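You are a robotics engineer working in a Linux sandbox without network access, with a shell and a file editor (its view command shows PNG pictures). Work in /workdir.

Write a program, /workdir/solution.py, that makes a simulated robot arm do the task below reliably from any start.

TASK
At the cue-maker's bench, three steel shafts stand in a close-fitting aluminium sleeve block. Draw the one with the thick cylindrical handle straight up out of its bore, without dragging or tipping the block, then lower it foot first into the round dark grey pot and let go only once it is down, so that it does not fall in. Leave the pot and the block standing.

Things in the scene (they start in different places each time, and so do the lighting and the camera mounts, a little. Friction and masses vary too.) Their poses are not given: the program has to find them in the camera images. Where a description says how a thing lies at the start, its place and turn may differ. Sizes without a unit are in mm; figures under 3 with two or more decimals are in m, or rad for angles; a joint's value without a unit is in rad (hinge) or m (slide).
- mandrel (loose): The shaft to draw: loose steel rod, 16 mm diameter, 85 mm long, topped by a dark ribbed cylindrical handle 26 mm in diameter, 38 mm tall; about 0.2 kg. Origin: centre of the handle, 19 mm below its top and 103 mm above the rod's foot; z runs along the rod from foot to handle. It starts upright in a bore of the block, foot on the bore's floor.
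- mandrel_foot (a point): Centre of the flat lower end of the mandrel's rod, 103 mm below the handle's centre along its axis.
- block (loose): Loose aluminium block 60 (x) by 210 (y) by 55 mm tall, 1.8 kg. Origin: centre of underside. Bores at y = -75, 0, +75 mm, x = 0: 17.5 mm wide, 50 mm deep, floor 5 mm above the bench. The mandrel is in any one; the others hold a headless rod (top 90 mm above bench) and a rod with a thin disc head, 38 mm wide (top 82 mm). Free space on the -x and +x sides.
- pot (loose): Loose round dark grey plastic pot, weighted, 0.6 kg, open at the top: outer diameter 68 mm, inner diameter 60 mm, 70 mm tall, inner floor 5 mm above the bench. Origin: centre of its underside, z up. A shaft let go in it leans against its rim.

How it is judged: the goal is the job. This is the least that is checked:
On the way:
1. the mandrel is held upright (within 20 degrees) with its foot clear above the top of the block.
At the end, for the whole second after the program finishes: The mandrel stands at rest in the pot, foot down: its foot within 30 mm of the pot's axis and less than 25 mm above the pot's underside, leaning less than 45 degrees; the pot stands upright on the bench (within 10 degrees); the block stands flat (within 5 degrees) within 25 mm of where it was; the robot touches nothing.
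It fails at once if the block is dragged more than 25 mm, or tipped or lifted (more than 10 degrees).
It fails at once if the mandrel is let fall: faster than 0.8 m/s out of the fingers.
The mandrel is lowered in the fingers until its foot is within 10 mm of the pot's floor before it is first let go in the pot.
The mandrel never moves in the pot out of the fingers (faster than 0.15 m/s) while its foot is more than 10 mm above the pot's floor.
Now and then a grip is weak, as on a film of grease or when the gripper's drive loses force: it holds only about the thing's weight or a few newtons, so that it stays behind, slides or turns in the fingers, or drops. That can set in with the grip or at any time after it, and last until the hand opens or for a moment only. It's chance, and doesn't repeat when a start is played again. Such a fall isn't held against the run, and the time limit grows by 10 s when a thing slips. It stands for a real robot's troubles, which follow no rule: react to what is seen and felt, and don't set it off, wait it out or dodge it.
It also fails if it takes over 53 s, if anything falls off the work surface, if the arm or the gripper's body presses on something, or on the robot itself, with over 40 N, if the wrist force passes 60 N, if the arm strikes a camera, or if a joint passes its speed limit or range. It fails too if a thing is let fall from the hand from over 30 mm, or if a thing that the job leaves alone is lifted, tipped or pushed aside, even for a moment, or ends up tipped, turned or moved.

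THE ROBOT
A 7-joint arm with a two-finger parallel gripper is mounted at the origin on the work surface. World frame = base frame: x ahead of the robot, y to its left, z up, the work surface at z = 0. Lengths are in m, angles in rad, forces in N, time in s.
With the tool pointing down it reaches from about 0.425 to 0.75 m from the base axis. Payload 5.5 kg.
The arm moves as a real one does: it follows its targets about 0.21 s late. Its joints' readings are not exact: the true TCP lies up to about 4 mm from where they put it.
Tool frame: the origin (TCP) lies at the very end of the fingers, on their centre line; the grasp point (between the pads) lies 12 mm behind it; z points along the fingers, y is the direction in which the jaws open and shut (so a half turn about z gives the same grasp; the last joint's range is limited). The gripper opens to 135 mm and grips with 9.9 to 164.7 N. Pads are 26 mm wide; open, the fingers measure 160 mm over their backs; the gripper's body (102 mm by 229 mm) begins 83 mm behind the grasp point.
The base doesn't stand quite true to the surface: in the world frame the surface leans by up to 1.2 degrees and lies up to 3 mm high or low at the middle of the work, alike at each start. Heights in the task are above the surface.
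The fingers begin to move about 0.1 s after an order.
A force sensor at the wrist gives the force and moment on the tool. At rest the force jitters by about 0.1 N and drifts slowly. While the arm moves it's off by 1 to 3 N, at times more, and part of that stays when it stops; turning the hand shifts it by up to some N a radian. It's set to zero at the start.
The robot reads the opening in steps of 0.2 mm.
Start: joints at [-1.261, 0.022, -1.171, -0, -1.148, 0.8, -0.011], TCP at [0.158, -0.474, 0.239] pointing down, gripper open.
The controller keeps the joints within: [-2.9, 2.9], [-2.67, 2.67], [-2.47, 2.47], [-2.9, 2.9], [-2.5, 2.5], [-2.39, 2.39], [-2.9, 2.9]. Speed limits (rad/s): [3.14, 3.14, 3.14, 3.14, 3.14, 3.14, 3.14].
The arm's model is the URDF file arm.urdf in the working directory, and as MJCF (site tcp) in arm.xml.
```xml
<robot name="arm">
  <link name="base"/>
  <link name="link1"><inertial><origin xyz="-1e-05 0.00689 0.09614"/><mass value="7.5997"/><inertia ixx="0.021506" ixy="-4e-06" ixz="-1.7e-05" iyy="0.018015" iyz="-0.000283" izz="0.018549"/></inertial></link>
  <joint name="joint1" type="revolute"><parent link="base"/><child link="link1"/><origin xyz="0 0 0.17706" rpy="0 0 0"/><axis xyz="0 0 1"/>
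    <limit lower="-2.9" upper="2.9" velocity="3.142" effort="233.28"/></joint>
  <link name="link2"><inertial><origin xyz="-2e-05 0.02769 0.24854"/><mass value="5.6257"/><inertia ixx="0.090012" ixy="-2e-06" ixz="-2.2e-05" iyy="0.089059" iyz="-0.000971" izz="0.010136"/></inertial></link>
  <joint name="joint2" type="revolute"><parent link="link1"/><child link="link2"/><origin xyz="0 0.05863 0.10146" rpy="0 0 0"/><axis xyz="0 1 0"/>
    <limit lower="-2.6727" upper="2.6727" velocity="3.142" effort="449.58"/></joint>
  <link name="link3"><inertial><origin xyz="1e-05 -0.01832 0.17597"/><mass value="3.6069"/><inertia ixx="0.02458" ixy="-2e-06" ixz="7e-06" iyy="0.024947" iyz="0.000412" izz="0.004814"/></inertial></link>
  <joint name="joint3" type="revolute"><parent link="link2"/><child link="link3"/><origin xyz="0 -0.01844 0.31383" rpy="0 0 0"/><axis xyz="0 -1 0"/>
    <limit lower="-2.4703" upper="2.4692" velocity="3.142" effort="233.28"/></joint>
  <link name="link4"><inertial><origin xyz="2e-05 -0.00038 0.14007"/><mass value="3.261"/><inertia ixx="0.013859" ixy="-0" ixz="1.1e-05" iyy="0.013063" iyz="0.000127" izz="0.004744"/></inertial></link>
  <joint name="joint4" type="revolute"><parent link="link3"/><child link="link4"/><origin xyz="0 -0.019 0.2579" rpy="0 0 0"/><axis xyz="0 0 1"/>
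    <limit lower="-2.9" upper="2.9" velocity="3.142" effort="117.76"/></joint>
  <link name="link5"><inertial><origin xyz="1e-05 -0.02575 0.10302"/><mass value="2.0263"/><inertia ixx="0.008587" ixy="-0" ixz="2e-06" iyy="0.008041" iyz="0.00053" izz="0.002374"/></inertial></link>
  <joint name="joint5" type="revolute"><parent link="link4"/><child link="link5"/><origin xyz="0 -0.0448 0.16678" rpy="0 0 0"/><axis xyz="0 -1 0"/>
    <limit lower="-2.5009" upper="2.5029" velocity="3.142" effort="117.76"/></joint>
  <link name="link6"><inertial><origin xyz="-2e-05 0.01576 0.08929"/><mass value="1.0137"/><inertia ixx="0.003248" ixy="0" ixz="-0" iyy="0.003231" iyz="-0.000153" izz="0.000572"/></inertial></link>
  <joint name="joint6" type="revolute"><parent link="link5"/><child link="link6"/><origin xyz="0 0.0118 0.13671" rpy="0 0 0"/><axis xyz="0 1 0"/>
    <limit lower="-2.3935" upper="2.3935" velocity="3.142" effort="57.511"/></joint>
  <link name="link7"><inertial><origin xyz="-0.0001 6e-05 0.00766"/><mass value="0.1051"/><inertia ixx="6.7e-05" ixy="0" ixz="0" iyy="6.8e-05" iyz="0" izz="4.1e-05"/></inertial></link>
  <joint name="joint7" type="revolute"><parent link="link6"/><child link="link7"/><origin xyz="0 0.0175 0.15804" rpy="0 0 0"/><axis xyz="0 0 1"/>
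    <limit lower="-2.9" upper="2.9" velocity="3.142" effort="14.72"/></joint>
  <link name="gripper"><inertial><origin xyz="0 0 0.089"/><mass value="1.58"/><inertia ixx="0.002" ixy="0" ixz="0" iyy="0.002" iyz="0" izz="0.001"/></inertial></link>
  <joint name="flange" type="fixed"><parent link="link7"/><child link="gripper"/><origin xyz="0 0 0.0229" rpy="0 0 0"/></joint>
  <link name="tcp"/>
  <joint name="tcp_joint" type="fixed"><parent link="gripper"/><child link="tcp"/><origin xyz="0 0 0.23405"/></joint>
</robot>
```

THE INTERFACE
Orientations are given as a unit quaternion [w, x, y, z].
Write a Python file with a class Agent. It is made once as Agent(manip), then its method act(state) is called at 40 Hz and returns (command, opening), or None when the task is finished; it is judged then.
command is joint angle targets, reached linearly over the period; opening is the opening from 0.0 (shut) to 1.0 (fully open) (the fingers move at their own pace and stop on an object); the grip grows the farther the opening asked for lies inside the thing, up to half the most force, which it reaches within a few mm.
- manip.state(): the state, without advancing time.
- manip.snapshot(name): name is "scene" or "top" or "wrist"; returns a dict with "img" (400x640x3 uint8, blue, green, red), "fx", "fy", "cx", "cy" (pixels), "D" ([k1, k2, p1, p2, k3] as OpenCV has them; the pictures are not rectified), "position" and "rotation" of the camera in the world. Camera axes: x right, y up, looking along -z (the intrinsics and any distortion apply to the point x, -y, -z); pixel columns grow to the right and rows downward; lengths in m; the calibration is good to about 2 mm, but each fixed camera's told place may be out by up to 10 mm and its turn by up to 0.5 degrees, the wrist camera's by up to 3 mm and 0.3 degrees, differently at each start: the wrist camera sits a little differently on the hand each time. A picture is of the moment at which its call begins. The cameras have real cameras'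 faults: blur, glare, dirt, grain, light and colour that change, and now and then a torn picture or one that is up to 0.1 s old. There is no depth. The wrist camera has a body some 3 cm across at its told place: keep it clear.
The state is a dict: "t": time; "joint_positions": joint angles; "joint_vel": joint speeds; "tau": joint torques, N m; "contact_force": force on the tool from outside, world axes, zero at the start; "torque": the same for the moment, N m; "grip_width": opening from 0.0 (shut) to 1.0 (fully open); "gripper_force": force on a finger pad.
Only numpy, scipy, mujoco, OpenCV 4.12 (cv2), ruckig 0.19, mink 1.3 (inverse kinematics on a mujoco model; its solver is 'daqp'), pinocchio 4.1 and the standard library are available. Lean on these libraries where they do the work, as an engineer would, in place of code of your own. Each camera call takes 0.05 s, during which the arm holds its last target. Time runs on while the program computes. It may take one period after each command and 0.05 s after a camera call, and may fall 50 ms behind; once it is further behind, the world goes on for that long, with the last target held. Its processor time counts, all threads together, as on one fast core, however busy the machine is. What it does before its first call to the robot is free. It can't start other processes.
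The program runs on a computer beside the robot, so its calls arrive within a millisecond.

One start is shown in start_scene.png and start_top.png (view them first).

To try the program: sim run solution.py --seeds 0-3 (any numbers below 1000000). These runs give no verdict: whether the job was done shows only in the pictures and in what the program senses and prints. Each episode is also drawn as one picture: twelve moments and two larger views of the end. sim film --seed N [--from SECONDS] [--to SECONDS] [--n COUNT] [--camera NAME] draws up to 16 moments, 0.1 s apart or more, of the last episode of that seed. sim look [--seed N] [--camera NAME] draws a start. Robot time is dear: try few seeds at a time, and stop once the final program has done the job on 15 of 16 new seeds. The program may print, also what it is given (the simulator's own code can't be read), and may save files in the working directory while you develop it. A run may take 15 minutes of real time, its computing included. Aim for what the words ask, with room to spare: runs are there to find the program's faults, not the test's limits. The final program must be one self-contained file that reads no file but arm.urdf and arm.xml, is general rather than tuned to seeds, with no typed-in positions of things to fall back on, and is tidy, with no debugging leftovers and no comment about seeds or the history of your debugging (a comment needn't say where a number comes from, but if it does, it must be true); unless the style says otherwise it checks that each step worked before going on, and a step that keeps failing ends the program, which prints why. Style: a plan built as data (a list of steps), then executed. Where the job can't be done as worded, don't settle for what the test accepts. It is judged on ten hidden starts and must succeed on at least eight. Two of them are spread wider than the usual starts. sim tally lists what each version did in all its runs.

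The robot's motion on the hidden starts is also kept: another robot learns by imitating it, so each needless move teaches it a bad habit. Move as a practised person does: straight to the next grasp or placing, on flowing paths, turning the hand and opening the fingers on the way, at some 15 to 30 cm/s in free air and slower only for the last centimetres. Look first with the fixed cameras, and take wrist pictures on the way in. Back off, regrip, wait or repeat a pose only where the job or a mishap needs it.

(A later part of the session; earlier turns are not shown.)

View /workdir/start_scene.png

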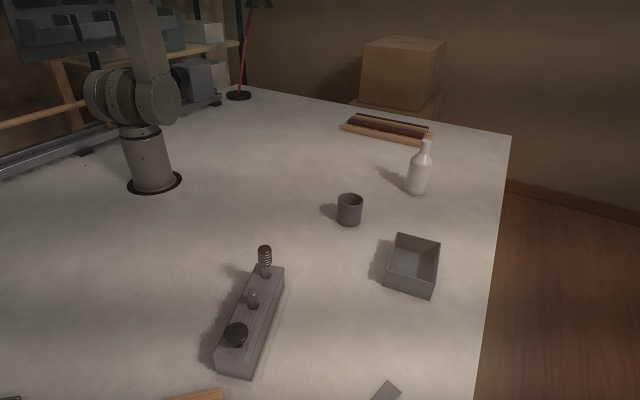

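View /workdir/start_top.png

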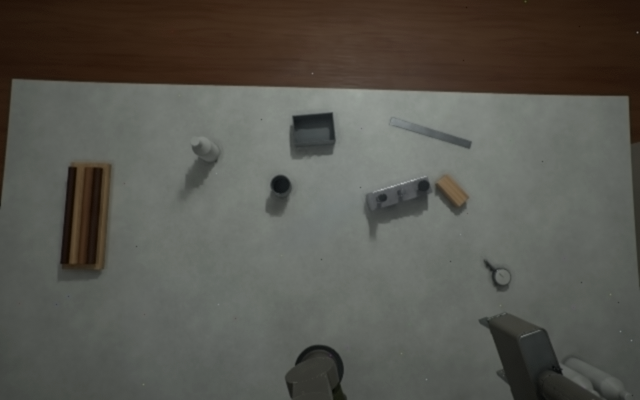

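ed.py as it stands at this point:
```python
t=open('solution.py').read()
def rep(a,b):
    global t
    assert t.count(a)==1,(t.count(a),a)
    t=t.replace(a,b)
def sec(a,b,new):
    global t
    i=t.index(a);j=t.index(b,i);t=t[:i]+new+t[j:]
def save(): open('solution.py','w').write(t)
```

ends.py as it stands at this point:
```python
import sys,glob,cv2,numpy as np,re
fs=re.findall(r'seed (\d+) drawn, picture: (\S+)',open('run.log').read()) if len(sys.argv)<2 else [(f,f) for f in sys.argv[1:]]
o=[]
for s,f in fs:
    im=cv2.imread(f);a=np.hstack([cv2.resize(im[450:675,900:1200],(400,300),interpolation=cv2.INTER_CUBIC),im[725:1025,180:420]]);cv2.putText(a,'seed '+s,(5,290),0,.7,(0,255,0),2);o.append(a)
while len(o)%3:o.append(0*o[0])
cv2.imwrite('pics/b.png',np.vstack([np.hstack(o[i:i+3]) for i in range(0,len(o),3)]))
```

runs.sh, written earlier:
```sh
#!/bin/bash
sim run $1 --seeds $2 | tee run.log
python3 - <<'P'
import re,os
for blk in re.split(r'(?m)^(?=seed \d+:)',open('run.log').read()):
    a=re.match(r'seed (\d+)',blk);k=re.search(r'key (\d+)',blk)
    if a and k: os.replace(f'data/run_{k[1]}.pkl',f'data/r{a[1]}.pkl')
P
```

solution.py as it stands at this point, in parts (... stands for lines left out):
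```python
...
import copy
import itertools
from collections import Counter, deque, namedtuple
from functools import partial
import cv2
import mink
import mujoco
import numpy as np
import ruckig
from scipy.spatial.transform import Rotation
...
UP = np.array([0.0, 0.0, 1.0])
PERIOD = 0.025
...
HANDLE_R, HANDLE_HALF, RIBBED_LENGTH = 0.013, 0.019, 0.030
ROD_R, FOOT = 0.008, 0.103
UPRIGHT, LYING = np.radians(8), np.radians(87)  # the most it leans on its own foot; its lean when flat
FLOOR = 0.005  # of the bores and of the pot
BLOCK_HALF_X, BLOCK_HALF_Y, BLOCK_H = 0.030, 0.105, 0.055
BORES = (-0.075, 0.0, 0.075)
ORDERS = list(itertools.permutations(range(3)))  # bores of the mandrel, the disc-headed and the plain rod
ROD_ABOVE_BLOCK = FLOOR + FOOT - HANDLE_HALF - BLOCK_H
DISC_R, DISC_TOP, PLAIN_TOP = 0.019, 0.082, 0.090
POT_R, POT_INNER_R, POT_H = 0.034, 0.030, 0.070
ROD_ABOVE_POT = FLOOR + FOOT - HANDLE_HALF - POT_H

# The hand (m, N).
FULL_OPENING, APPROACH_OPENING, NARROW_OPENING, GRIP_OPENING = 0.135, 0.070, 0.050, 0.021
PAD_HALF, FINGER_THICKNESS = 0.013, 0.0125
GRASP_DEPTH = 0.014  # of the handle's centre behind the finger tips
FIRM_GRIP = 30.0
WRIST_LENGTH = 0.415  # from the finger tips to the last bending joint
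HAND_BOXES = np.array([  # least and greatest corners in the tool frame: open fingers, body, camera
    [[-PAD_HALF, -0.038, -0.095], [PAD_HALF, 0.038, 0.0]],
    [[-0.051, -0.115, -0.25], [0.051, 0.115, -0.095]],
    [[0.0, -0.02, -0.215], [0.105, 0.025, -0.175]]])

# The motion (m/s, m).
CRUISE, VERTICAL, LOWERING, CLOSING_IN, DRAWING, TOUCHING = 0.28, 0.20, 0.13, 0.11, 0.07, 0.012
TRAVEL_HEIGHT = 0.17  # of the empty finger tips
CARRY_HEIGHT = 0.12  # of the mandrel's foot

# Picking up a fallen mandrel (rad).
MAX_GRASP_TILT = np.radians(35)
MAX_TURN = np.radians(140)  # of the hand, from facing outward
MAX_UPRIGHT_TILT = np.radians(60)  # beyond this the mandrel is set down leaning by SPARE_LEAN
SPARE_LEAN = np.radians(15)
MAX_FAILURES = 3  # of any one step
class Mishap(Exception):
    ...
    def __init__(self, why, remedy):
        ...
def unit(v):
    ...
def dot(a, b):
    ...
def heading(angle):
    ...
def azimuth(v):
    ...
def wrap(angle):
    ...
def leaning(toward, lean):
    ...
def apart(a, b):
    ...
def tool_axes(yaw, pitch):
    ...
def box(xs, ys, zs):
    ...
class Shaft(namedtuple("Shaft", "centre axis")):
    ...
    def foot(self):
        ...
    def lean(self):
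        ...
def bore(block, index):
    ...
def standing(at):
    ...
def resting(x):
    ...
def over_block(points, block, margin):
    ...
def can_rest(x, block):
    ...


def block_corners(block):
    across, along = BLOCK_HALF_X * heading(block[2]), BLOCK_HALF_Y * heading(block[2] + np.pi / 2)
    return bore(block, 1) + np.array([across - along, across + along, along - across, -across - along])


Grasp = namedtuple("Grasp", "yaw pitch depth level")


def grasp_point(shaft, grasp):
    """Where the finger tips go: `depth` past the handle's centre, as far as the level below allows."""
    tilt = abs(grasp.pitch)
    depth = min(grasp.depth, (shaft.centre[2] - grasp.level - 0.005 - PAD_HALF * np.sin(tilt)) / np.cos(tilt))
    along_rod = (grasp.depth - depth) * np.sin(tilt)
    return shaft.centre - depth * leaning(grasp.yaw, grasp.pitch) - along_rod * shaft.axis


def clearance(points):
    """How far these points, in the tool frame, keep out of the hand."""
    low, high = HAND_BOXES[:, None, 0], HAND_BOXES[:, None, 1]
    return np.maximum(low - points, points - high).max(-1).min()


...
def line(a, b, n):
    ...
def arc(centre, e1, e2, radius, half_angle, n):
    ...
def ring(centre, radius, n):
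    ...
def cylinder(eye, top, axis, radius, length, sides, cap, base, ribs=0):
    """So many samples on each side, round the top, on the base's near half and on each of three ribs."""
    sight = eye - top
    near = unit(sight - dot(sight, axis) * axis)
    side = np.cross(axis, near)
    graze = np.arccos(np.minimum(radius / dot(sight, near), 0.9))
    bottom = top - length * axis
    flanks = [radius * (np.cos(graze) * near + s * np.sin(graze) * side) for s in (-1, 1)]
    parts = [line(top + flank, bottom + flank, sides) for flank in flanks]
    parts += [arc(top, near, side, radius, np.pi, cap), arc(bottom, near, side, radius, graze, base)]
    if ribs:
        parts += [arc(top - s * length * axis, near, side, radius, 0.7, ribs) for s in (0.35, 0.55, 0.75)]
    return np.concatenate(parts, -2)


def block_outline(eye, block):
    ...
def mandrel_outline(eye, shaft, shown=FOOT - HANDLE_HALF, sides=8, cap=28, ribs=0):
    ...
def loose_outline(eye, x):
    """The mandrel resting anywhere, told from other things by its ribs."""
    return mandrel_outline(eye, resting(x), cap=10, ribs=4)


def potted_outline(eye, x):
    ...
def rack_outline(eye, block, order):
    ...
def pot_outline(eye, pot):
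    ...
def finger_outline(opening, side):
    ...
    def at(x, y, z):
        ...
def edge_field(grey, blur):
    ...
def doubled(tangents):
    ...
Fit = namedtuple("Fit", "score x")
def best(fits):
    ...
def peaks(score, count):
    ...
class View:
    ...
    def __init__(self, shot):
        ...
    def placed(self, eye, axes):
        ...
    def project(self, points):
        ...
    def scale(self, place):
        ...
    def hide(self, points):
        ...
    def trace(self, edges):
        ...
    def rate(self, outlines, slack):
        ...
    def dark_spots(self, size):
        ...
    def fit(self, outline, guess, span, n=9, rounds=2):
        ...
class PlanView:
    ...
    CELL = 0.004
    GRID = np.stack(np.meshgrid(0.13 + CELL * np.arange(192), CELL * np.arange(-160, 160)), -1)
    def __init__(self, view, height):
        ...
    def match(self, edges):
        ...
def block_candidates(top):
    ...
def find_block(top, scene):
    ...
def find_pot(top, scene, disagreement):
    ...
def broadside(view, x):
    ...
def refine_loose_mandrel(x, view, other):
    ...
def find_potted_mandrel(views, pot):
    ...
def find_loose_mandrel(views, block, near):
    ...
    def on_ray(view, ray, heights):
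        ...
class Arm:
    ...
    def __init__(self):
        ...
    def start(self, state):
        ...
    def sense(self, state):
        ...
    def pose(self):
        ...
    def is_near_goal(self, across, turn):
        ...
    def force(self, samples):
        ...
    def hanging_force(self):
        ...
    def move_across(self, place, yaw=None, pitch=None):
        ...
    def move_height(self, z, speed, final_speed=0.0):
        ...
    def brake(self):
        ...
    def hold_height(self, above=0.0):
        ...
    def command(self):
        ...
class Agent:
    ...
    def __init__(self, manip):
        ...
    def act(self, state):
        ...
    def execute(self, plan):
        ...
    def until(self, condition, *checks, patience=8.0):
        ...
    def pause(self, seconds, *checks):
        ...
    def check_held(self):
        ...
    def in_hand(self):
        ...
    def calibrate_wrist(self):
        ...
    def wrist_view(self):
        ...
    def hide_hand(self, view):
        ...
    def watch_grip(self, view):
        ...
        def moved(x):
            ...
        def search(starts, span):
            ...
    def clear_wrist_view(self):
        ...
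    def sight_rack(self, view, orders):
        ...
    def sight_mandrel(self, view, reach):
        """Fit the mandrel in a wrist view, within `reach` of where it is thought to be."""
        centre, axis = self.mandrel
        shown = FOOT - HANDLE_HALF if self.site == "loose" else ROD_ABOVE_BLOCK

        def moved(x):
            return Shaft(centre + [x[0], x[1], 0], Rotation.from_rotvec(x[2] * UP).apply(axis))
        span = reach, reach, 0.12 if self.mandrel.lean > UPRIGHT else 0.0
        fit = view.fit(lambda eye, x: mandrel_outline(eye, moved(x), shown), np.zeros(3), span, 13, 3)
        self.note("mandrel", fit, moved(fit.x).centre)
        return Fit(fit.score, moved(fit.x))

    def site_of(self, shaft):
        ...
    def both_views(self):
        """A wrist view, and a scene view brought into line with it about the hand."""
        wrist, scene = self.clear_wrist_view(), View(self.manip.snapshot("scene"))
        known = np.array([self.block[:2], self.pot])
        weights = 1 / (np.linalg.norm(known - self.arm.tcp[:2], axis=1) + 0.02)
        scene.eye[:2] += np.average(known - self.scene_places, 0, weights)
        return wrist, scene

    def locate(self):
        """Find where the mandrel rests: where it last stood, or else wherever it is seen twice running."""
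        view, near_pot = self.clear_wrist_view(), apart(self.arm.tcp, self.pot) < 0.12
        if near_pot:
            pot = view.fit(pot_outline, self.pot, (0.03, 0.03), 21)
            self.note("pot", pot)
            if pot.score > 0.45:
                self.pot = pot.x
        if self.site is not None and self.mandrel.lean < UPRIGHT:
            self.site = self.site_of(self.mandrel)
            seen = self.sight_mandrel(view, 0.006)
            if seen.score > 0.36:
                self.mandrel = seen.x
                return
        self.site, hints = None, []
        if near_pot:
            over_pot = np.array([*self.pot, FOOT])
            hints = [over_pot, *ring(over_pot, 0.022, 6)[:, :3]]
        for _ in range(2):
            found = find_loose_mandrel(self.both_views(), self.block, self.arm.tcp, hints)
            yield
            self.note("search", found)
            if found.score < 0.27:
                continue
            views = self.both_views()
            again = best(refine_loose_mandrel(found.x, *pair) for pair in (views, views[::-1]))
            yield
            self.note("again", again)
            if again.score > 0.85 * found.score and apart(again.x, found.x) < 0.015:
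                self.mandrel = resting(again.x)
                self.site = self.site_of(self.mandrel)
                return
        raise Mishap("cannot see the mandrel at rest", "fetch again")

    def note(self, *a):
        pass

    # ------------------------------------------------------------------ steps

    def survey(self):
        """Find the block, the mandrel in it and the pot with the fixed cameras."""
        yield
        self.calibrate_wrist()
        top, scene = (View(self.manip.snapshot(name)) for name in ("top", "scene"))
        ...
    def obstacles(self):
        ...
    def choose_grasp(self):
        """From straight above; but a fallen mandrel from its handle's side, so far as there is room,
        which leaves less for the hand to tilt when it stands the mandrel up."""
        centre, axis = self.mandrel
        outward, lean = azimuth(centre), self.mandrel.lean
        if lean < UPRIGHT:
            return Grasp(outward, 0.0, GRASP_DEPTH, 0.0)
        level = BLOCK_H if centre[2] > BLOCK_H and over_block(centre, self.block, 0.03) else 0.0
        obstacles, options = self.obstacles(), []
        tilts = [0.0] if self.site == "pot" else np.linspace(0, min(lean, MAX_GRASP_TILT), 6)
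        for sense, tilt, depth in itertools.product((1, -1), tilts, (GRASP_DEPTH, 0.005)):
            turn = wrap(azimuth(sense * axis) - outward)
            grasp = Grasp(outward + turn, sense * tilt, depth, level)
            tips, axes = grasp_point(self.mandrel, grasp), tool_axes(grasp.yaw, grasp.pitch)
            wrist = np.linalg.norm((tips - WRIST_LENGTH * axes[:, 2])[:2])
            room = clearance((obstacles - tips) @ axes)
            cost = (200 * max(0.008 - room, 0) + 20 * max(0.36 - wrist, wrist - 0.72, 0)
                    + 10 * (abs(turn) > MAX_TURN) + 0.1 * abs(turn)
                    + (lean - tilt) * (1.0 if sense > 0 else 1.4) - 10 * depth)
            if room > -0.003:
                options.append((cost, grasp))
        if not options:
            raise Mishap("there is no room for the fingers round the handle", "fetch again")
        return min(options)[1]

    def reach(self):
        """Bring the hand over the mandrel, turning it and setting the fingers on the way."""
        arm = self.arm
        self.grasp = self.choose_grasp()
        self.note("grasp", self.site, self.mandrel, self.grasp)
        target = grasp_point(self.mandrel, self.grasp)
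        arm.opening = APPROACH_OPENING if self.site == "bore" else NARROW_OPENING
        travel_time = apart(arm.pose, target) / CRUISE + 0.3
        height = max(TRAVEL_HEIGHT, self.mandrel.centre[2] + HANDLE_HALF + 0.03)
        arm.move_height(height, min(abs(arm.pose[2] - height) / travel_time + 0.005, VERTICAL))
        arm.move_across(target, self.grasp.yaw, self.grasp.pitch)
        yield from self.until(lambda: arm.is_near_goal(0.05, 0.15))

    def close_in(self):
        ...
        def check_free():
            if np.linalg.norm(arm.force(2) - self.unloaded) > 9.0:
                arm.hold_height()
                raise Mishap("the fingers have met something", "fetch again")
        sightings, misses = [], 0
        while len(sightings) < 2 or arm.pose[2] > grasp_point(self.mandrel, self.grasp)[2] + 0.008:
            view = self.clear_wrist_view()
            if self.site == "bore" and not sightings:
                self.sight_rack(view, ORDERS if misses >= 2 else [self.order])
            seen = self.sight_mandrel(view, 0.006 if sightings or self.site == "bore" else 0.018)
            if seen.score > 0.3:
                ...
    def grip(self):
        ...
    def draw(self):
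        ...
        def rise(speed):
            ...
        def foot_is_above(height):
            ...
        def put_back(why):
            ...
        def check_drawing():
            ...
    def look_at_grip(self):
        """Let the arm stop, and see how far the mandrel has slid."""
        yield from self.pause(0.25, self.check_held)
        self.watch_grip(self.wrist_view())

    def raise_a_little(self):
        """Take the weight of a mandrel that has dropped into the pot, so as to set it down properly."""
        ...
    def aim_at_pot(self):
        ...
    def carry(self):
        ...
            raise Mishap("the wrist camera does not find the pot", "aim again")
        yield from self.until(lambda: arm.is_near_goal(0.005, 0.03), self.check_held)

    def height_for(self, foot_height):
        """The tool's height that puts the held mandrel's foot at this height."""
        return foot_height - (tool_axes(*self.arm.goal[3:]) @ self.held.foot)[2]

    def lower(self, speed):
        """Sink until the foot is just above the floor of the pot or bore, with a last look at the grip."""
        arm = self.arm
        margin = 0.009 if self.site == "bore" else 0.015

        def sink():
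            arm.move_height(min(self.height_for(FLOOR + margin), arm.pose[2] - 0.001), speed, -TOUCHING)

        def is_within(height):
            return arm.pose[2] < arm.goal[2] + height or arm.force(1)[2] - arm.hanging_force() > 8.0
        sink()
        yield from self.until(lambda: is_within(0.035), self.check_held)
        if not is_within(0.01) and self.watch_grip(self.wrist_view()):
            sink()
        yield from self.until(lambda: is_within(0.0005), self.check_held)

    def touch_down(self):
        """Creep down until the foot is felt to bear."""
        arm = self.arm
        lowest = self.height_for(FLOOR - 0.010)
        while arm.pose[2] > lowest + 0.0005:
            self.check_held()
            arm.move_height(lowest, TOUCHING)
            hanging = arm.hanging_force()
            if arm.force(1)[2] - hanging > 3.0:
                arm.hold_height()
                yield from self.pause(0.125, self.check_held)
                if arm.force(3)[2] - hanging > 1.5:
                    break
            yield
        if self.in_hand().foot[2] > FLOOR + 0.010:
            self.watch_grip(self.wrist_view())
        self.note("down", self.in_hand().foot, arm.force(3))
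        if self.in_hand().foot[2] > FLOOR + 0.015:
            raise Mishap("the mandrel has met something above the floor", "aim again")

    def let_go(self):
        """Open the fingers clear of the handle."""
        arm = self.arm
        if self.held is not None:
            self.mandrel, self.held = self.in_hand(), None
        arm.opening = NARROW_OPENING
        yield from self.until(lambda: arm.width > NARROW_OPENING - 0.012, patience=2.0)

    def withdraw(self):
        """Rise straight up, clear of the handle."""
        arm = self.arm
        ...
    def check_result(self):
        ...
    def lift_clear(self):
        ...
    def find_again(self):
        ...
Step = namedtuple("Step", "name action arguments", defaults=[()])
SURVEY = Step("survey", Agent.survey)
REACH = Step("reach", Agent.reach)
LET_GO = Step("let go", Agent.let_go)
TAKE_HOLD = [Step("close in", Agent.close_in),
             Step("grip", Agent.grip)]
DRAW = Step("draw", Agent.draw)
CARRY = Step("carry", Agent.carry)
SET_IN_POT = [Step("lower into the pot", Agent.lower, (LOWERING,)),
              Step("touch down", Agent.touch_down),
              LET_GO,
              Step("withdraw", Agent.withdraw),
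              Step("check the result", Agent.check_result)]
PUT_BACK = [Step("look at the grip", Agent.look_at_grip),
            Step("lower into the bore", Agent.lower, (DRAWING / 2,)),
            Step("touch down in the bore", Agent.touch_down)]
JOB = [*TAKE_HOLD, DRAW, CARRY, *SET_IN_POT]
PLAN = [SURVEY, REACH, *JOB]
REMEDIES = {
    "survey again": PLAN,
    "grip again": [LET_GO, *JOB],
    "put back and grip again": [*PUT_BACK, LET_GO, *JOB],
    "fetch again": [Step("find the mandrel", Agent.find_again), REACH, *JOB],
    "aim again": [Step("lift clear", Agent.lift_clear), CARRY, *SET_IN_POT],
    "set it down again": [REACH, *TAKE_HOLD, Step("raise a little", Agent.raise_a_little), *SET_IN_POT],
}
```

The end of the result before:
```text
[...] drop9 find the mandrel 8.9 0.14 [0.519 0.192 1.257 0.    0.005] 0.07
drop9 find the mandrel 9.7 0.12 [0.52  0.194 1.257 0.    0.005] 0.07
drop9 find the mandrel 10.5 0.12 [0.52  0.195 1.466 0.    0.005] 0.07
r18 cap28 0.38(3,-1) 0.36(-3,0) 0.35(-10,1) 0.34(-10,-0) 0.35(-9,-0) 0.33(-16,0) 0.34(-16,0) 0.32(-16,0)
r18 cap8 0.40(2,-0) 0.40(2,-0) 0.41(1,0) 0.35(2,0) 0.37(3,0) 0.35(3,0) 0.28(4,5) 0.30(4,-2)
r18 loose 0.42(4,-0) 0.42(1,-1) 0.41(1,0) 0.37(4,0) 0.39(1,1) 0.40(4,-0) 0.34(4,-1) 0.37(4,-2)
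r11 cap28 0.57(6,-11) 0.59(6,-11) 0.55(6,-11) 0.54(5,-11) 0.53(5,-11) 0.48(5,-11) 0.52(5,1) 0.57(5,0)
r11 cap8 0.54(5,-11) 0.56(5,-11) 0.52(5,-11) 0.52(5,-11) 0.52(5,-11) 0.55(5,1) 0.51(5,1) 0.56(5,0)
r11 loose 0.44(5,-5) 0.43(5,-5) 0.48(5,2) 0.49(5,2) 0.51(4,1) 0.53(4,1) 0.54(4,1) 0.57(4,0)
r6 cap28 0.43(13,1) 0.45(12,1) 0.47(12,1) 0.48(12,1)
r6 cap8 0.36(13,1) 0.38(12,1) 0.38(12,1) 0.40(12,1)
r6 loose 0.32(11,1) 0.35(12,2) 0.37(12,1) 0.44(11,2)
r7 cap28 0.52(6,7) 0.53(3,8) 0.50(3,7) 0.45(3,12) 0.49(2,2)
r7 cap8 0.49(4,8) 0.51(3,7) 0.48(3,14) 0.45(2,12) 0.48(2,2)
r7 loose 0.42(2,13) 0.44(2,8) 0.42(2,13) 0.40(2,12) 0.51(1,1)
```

```bash
cd /workdir; python3 - <<'E'
from ed import *
rep('radius, 0.7, ribs)','radius, 0.9, ribs)')
rep('cap=10, ribs=4)','cap=10, ribs=7)')
sec('HAND_BOXES = np.array','# The motion','''BODY_BOXES = [  # least and greatest corners, in the tool frame, of the gripper's body and the camera
    [[-0.051, -0.115, -0.25], [0.051, 0.115, -0.095]],
    [[0.0, -0.02, -0.215], [0.105, 0.025, -0.175]]]

''')
sec('def clearance(points):','    return np.maximum(low','''def clearance(points, opening):
    """How far these points, in the tool frame, keep out of the hand and from between its fingers."""
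    backs = opening / 2 + FINGER_THICKNESS
    boxes = np.array([[[-PAD_HALF, -backs, -0.095], [PAD_HALF, backs, 0.0]], *BODY_BOXES])
    low, high = boxes[:, None, 0], boxes[:, None, 1]
''')
rep('"yaw pitch depth level")','"yaw pitch depth level opening")')
rep('Grasp(outward, 0.0, GRASP_DEPTH, 0.0)','Grasp(outward, 0.0, GRASP_DEPTH, 0.0, APPROACH_OPENING)')
rep('''        for sense, tilt, depth in itertools.product((1, -1), tilts, (GRASP_DEPTH, 0.005)):''','''        for sense, tilt, depth, opening in itertools.product(
                (1, -1), tilts, (GRASP_DEPTH, 0.005), (APPROACH_OPENING, NARROW_OPENING)):''')
rep('depth, level)','depth, level, opening)')
rep('clearance((obstacles - tips) @ axes)','clearance((obstacles - tips) @ axes, opening)')
rep('- 10 * depth)','- 10 * depth - 5 * opening)')
rep('''        arm.opening = APPROACH_OPENING if self.site == "bore" else NARROW_OPENING
''','''        arm.opening = self.grasp.opening
''')
sec('''        shown = FOOT - HANDLE_HALF if self.site''','        self.note("mandrel"','''        if self.site == "loose":
            outline = partial(mandrel_outline, cap=10, ribs=7)
        else:
            outline = partial(mandrel_outline, shown=ROD_ABOVE_BLOCK)

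        def moved(x):
            return Shaft(centre + [x[0], x[1], 0], Rotation.from_rotvec(x[2] * UP).apply(axis))
        span = reach, reach, 0.12 if self.mandrel.lean > UPRIGHT else 0.0
        fit = view.fit(lambda eye, x: outline(eye, moved(x)), np.zeros(3), span, 13, 3)
''')
rep('''0.006 if sightings or self.site == "bore" else 0.018)
            if seen.score > 0.3:''','''0.006 if self.site == "bore" else 0.014)
            if seen.score > 0.28:''')
sec('    def locate(self):','    def note(','''    def locate(self):
        """Find where the mandrel rests: where it last stood, in the pot, or anywhere round the hand."""
        view, near_pot = self.clear_wrist_view(), apart(self.arm.tcp, self.pot) < 0.15
        if near_pot:
            pot = view.fit(pot_outline, self.pot, (0.03, 0.03), 21)
            self.note("pot", pot)
            if pot.score > 0.45:
                self.pot = pot.x
        if self.site is not None and self.mandrel.lean < UPRIGHT:
            self.site = self.site_of(self.mandrel)
            seen = self.sight_mandrel(view, 0.006)
            if seen.score > 0.36:
                self.mandrel = seen.x
                return
        self.site = None
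        for _ in range(2):
            views = self.both_views()
            if near_pot:
                found = find_potted_mandrel(views, self.pot)
                self.note("potted", found)
                if found.score > 0.21:
                    self.mandrel, self.site = resting(found.x), "pot"
                    return
            found = find_loose_mandrel(views, self.block, self.arm.tcp)
            yield
            self.note("search", found)
            if found.score < 0.25:
                continue
            views = self.both_views()
            again = best(refine_loose_mandrel(found.x, *pair) for pair in (views, views[::-1]))
            yield
            self.note("again", again)
            if again.score > 0.85 * found.score and apart(again.x, found.x) < 0.015:
                self.mandrel = resting(again.x)
                self.site = self.site_of(self.mandrel)
                return
        raise Mishap("cannot see the mandrel at rest", "fetch again")

''')
sec('    def lower(self, speed):','        def is_within','''    def height_doubt(self):
        """How far out the foot's height may be: more if the mandrel was picked up from a fall."""
        return 0.009 if self.site == "bore" else 0.016

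    def lower(self, speed):
        """Sink until the foot is just above the floor of the pot or bore, with a last look at the grip."""
        arm = self.arm

        def sink():
            height = self.height_for(FLOOR + self.height_doubt())
            arm.move_height(min(height, arm.pose[2] - 0.001), speed, -TOUCHING)

''')
sec('    def touch_down(self):','    def let_go','''    def touch_down(self):
        """Creep down until the foot is felt to bear."""
        arm = self.arm
        lowest = self.height_for(FLOOR - self.height_doubt() - 0.007)
        while True:
            self.check_held()
            arm.move_height(lowest, TOUCHING)
            hanging = arm.hanging_force()
            if arm.force(1)[2] - hanging > 3.0:
                arm.hold_height()
                yield from self.pause(0.125, self.check_held)
                if arm.force(3)[2] - hanging > 1.5:
                    break
            elif arm.pose[2] < lowest + 0.0005:
                yield from self.pause(0.3, self.check_held)
                if arm.force(6)[2] - self.unloaded[2] < -1.0:
                    raise Mishap("the mandrel still hangs in the fingers", "aim again")
                break  # it bears, but slides up in a grip too weak to press it down
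            yield
        if self.in_hand().foot[2] > FLOOR + self.height_doubt():
            self.watch_grip(self.wrist_view())
        self.note("down", self.in_hand().foot, arm.force(3))
        if self.in_hand().foot[2] > FLOOR + self.height_doubt() + 0.004:
            raise Mishap("the mandrel has met something above the floor", "aim again")

''')
rep('''        yield from self.pause(0.25, self.check_held)
        self.watch_grip(self.wrist_view())
''','''        yield from self.pause(0.25, self.check_held)
        self.watch_grip(self.wrist_view())
        if self.in_hand().foot[2] < FLOOR + 0.005:
            raise Mishap("the mandrel has stayed down in its bore", "grip again")
''')
save()
E
OMP_NUM_THREADS=1 python3 t11.py | grep loose;  cat solution.py wrap.py > dev.py; cat dev.py drop.py > devdrop.py; ./runs.sh devdrop.py 20-23 | grep -v ' mandrel (\| grip (\|0.03 \| rack'; python3 ends.py
```

View /workdir/pics/b.png

```text
r18 loose 0.43(4,-0) 0.42(1,-0) 0.43(1,1) 0.39(1,0) 0.39(4,-1) 0.41(4,1) 0.38(1,1) 0.40(1,1)
r11 loose 0.38(5,-5) 0.40(5,-4) 0.50(5,2) 0.50(4,2) 0.53(4,1) 0.55(4,1) 0.54(4,1) 0.60(4,0)
r6 loose 0.35(11,1) 0.36(11,1) 0.40(11,1) 0.46(11,1)
r7 loose 0.36(2,13) 0.39(2,8) 0.37(2,14) 0.43(1,1) 0.54(1,1)
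seed 20: ran (21.82 s, 1.29 s of it while the program computed)
  peaks (forces smoothed over 0.04 s; joint_speed as a share of its limit): {'wrist_N': 9.59, 'joint_speed': 0.25}
  printed:
      3.95 gripped 0.02508626812666469 61.86281100846827
    FORCED DROP after 0.4
    5.9 s, 'carry': the mandrel is out of the fingers
      6.58 pot (0.68 [0.5372 0.1656])
      6.58 potted (0.14 [0.5295 0.1435 1.2566 0.     0.005 ])
      7.87 search (0.34 [0.5113 0.069  1.4418 1.5184 0.    ])
      7.99 again (0.33 [0.5113 0.0686 1.4418 1.5184 0.    ])
      7.99 grasp loose Shaft(centre=array([0.5113, 0.0686, 0.0134]), axis=array([0.1284, 0.9903, 0.0523])) Grasp(yaw=np.float64(1.4418189576146108), pitch=np.float64(0.36651914291880916), depth=0.014, level=0.0, opening=0.07)
      13.32 gripped 0.02508626812666469 69.5684709213674
      16.47 pot (0.53 [0.5351 0.1691]) [-0.0021  0.0035]
      16.64 pot (0.58 [0.5346 0.1696]) [-0.0026  0.0039]
      16.82 pot (0.61 [0.5346 0.1699]) [-0.0026  0.0042]
      19.24 down [0.5331 0.1621 0.0102] [0.7443 0.9315 9.234 ]
      20.37 pot (0.62 [0.535  0.1702])
      20.37 potted (0.31 [0.5407 0.1985 1.2566 0.4963 0.005 ])
    Done: the mandrel stands in the pot.
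    key 4708657
seed 21: ran (22.03 s, 1.73 s of it while the program computed)
  peaks (forces smoothed over 0.04 s; joint_speed as a share of its limit): {'wrist_N': 9.04, 'joint_speed': 0.26}
  printed:
      4.11 gripped 0.02508626812666469 62.43611589074135
    FORCED DROP after 0.2
    5.9 s, 'carry': the mandrel is out of the fingers
      7.38 search (0.21 [ 0.6603 -0.0836  1.0172  1.5184  0.    ])
      8.33 search (0.25 [ 0.6644 -0.0856  0.9728  1.5184  0.    ])
      8.46 again (0.26 [ 0.6603 -0.0811  0.9539  1.5184  0.    ])
      8.46 grasp loose Shaft(centre=array([ 0.6603, -0.0811,  0.0134]), axis=array([0.5777, 0.8145, 0.0523])) Grasp(yaw=np.float64(0.9538642186579935), pitch=np.float64(0.24434609527920612), depth=0.014, level=0.0, opening=0.07)
      13.43 gripped 0.02508626812666469 69.17824837660905
      16.61 pot (0.72 [0.4712 0.2073]) [-0.0021  0.0035]
      16.78 pot (0.72 [0.4717 0.2041]) [-0.0017  0.0003]
      16.96 pot (0.58 [0.4712 0.2047]) [-0.0021  0.0009]
      19.46 down [0.4714 0.196  0.0099] [0.8537 1.0611 9.5733]
      20.58 pot (0.69 [0.4732 0.2052])
      20.58 potted (0.30 [0.4739 0.2243 1.2566 0.     0.005 ])
    Done: the mandrel stands in the pot.
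    key 4702104
seed 22: ran (16.17 s, 3.9 s of it while the program computed)
  peaks (forces smoothed over 0.04 s; joint_speed as a share of its limit): {'wrist_N': 3.67, 'joint_speed': 0.3}
  printed:
      4.07 gripped 0.02508626812666469 62.56929581053555
    FORCED DROP after 1.3
      6.34 pot (0.71 [0.5458 0.2248]) [0.0005 0.0005]
      6.52 pot (0.69 [0.5453 0.2238]) [ 0.     -0.0005]
      6.69 pot (0.58 [0.5467 0.2225]) [ 0.0014 -0.0018]
    6.9 s, 'lower into the pot': the mandrel is out of the fingers
      7.49 pot (0.59 [0.5458 0.2236])
      7.49 potted (0.13 [0.5377 0.2046 1.0472 0.     0.005 ])
      8.74 search (0.22 [0.7198 0.0222 1.6497 0.5533 0.    ])
      8.74 potted (0.14 [0.5232 0.2268 2.7227 0.     0.005 ])
      9.99 search (0.22 [0.7237 0.1442 1.7942 1.5184 0.    ])
    10.0 s, 'find the mandrel': cannot see the mandrel at rest
      10.89 pot (0.59 [0.5469 0.2251])
      10.89 potted (0.13 [0.5234 0.2276 2.9322 0.     0.005 ])
      12.55 search (0.28 [0.7212 0.106  3.404  1.5184 0.    ])
      12.68 again (0.26 [0.7128 0.1122 3.4195 1.5184 0.    ])
      12.68 grasp loose Shaft(centre=array([0.7128, 0.1122, 0.0134]), axis=array([-0.9603, -0.274 ,  0.0523])) Grasp(yaw=np.float64(0.2779547389566177), pitch=np.float64(-0.6108652381980153), depth=0.014, level=0.0, opening=0.07)
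    Traceback (most recent call last):
      File "/workdir/devdrop.py", line 1161, in act
        try: r = super().act(st)
                 ~~~~~~~~~~~^^^^
      File "/workdir/devdrop.py", line 626, in act
        return self.arm.command()
               ~~~~~~~~~~~~~~~~^^
      File "/workdir/devdrop.py", line 588, in command
        self.generator.update(self.path, self.next)
        ~~~~~~~~~~~~~~~~~~~~~^^^^^^^^^^^^^^^^^^^^^^
    ruckig.RuckigError: 
    [ruckig] error in step 2 in dof: 0 for t sync: 0.000000 input: 
    inp.current_position = [0.7205011472782219, 0.1144086039970204, 0.09999999999999999, 0.2779547389566177, -0.6108652381980153]
    inp.current_velocity = [7.811796109292383e-12, -3.83828634901959e-18, -2.501647386300056e-17, 0, -9.540979117872636e-18]
    inp.current_acceleration = [-2.08299145828842e-11, -2.081668171172169e-17, -8.326672684688674e-17, 0, 0]
    inp.target_position = [0.7205011472776944, 0.1144086039970204, 0.09999999999999999, 0.2779547389566177, -0.6108652381980153]
    inp.target_velocity = [0, 0, 0, 0, 0]
    inp.target_acceleration = [0, 0, 0, 0, 0]
    inp.max_velocity = [0.1979899509487776, 0.1979899509487776, 0.11, 0.85, 0.55]
    inp.max_acceleration = [0.7, 0.7, 0.8, 3, 2]
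    inp.max_jerk = [5, 5, 6, 20, 15]
    inp.max_position = [inf, inf, inf, inf, inf]
    inp.min_position = [-inf, -inf, -inf, -inf, -inf]
    
    key 4404140
seed 23: ran (22.19 s, 0.79 s of it while the program computed)
  peaks (forces smoothed over 0.04 s; joint_speed as a share of its limit): {'wrist_N': 15.65, 'joint_speed': 0.24}
  printed:
      4.28 gripped 0.02508626812666469 62.52575570717454
    FORCED DROP after 0.2
    6.0 s, 'carry': the mandrel is out of the fingers
      7.54 search (0.26 [ 0.6732 -0.0122  1.4074  1.5184  0.    ])
      7.67 again (0.29 [ 0.6638 -0.0093  1.4074  1.5184  0.    ])
      7.67 grasp loose Shaft(centre=array([ 0.6638, -0.0093,  0.0134]), axis=array([0.1625, 0.9853, 0.0523])) Grasp(yaw=np.float64(1.4073745130377118), pitch=np.float64(0.48869219055841223), depth=0.014, level=0.0, opening=0.07)
      13.17 gripped 0.02508626812666469 67.62486716732383
      16.94 pot (0.72 [0.4161 0.1934]) [-0.0098  0.0073]
      17.12 pot (0.60 [0.4161 0.1934]) [-0.0098  0.0073]
      19.74 down [0.416  0.1938 0.0083] [-0.1335 -1.1759 15.6864]
      20.84 pot (0.68 [0.418  0.1934])
    Done: the mandrel stands in the pot.
    key 4605315
seed 20 drawn, picture: /workdir/pics/film_51_20.png
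seed 21 drawn, picture: /workdir/pics/film_51_21.png
seed 22 drawn, picture: /workdir/pics/film_51_22.png
seed 23 drawn, picture: /workdir/pics/film_51_23.png
4 run
```

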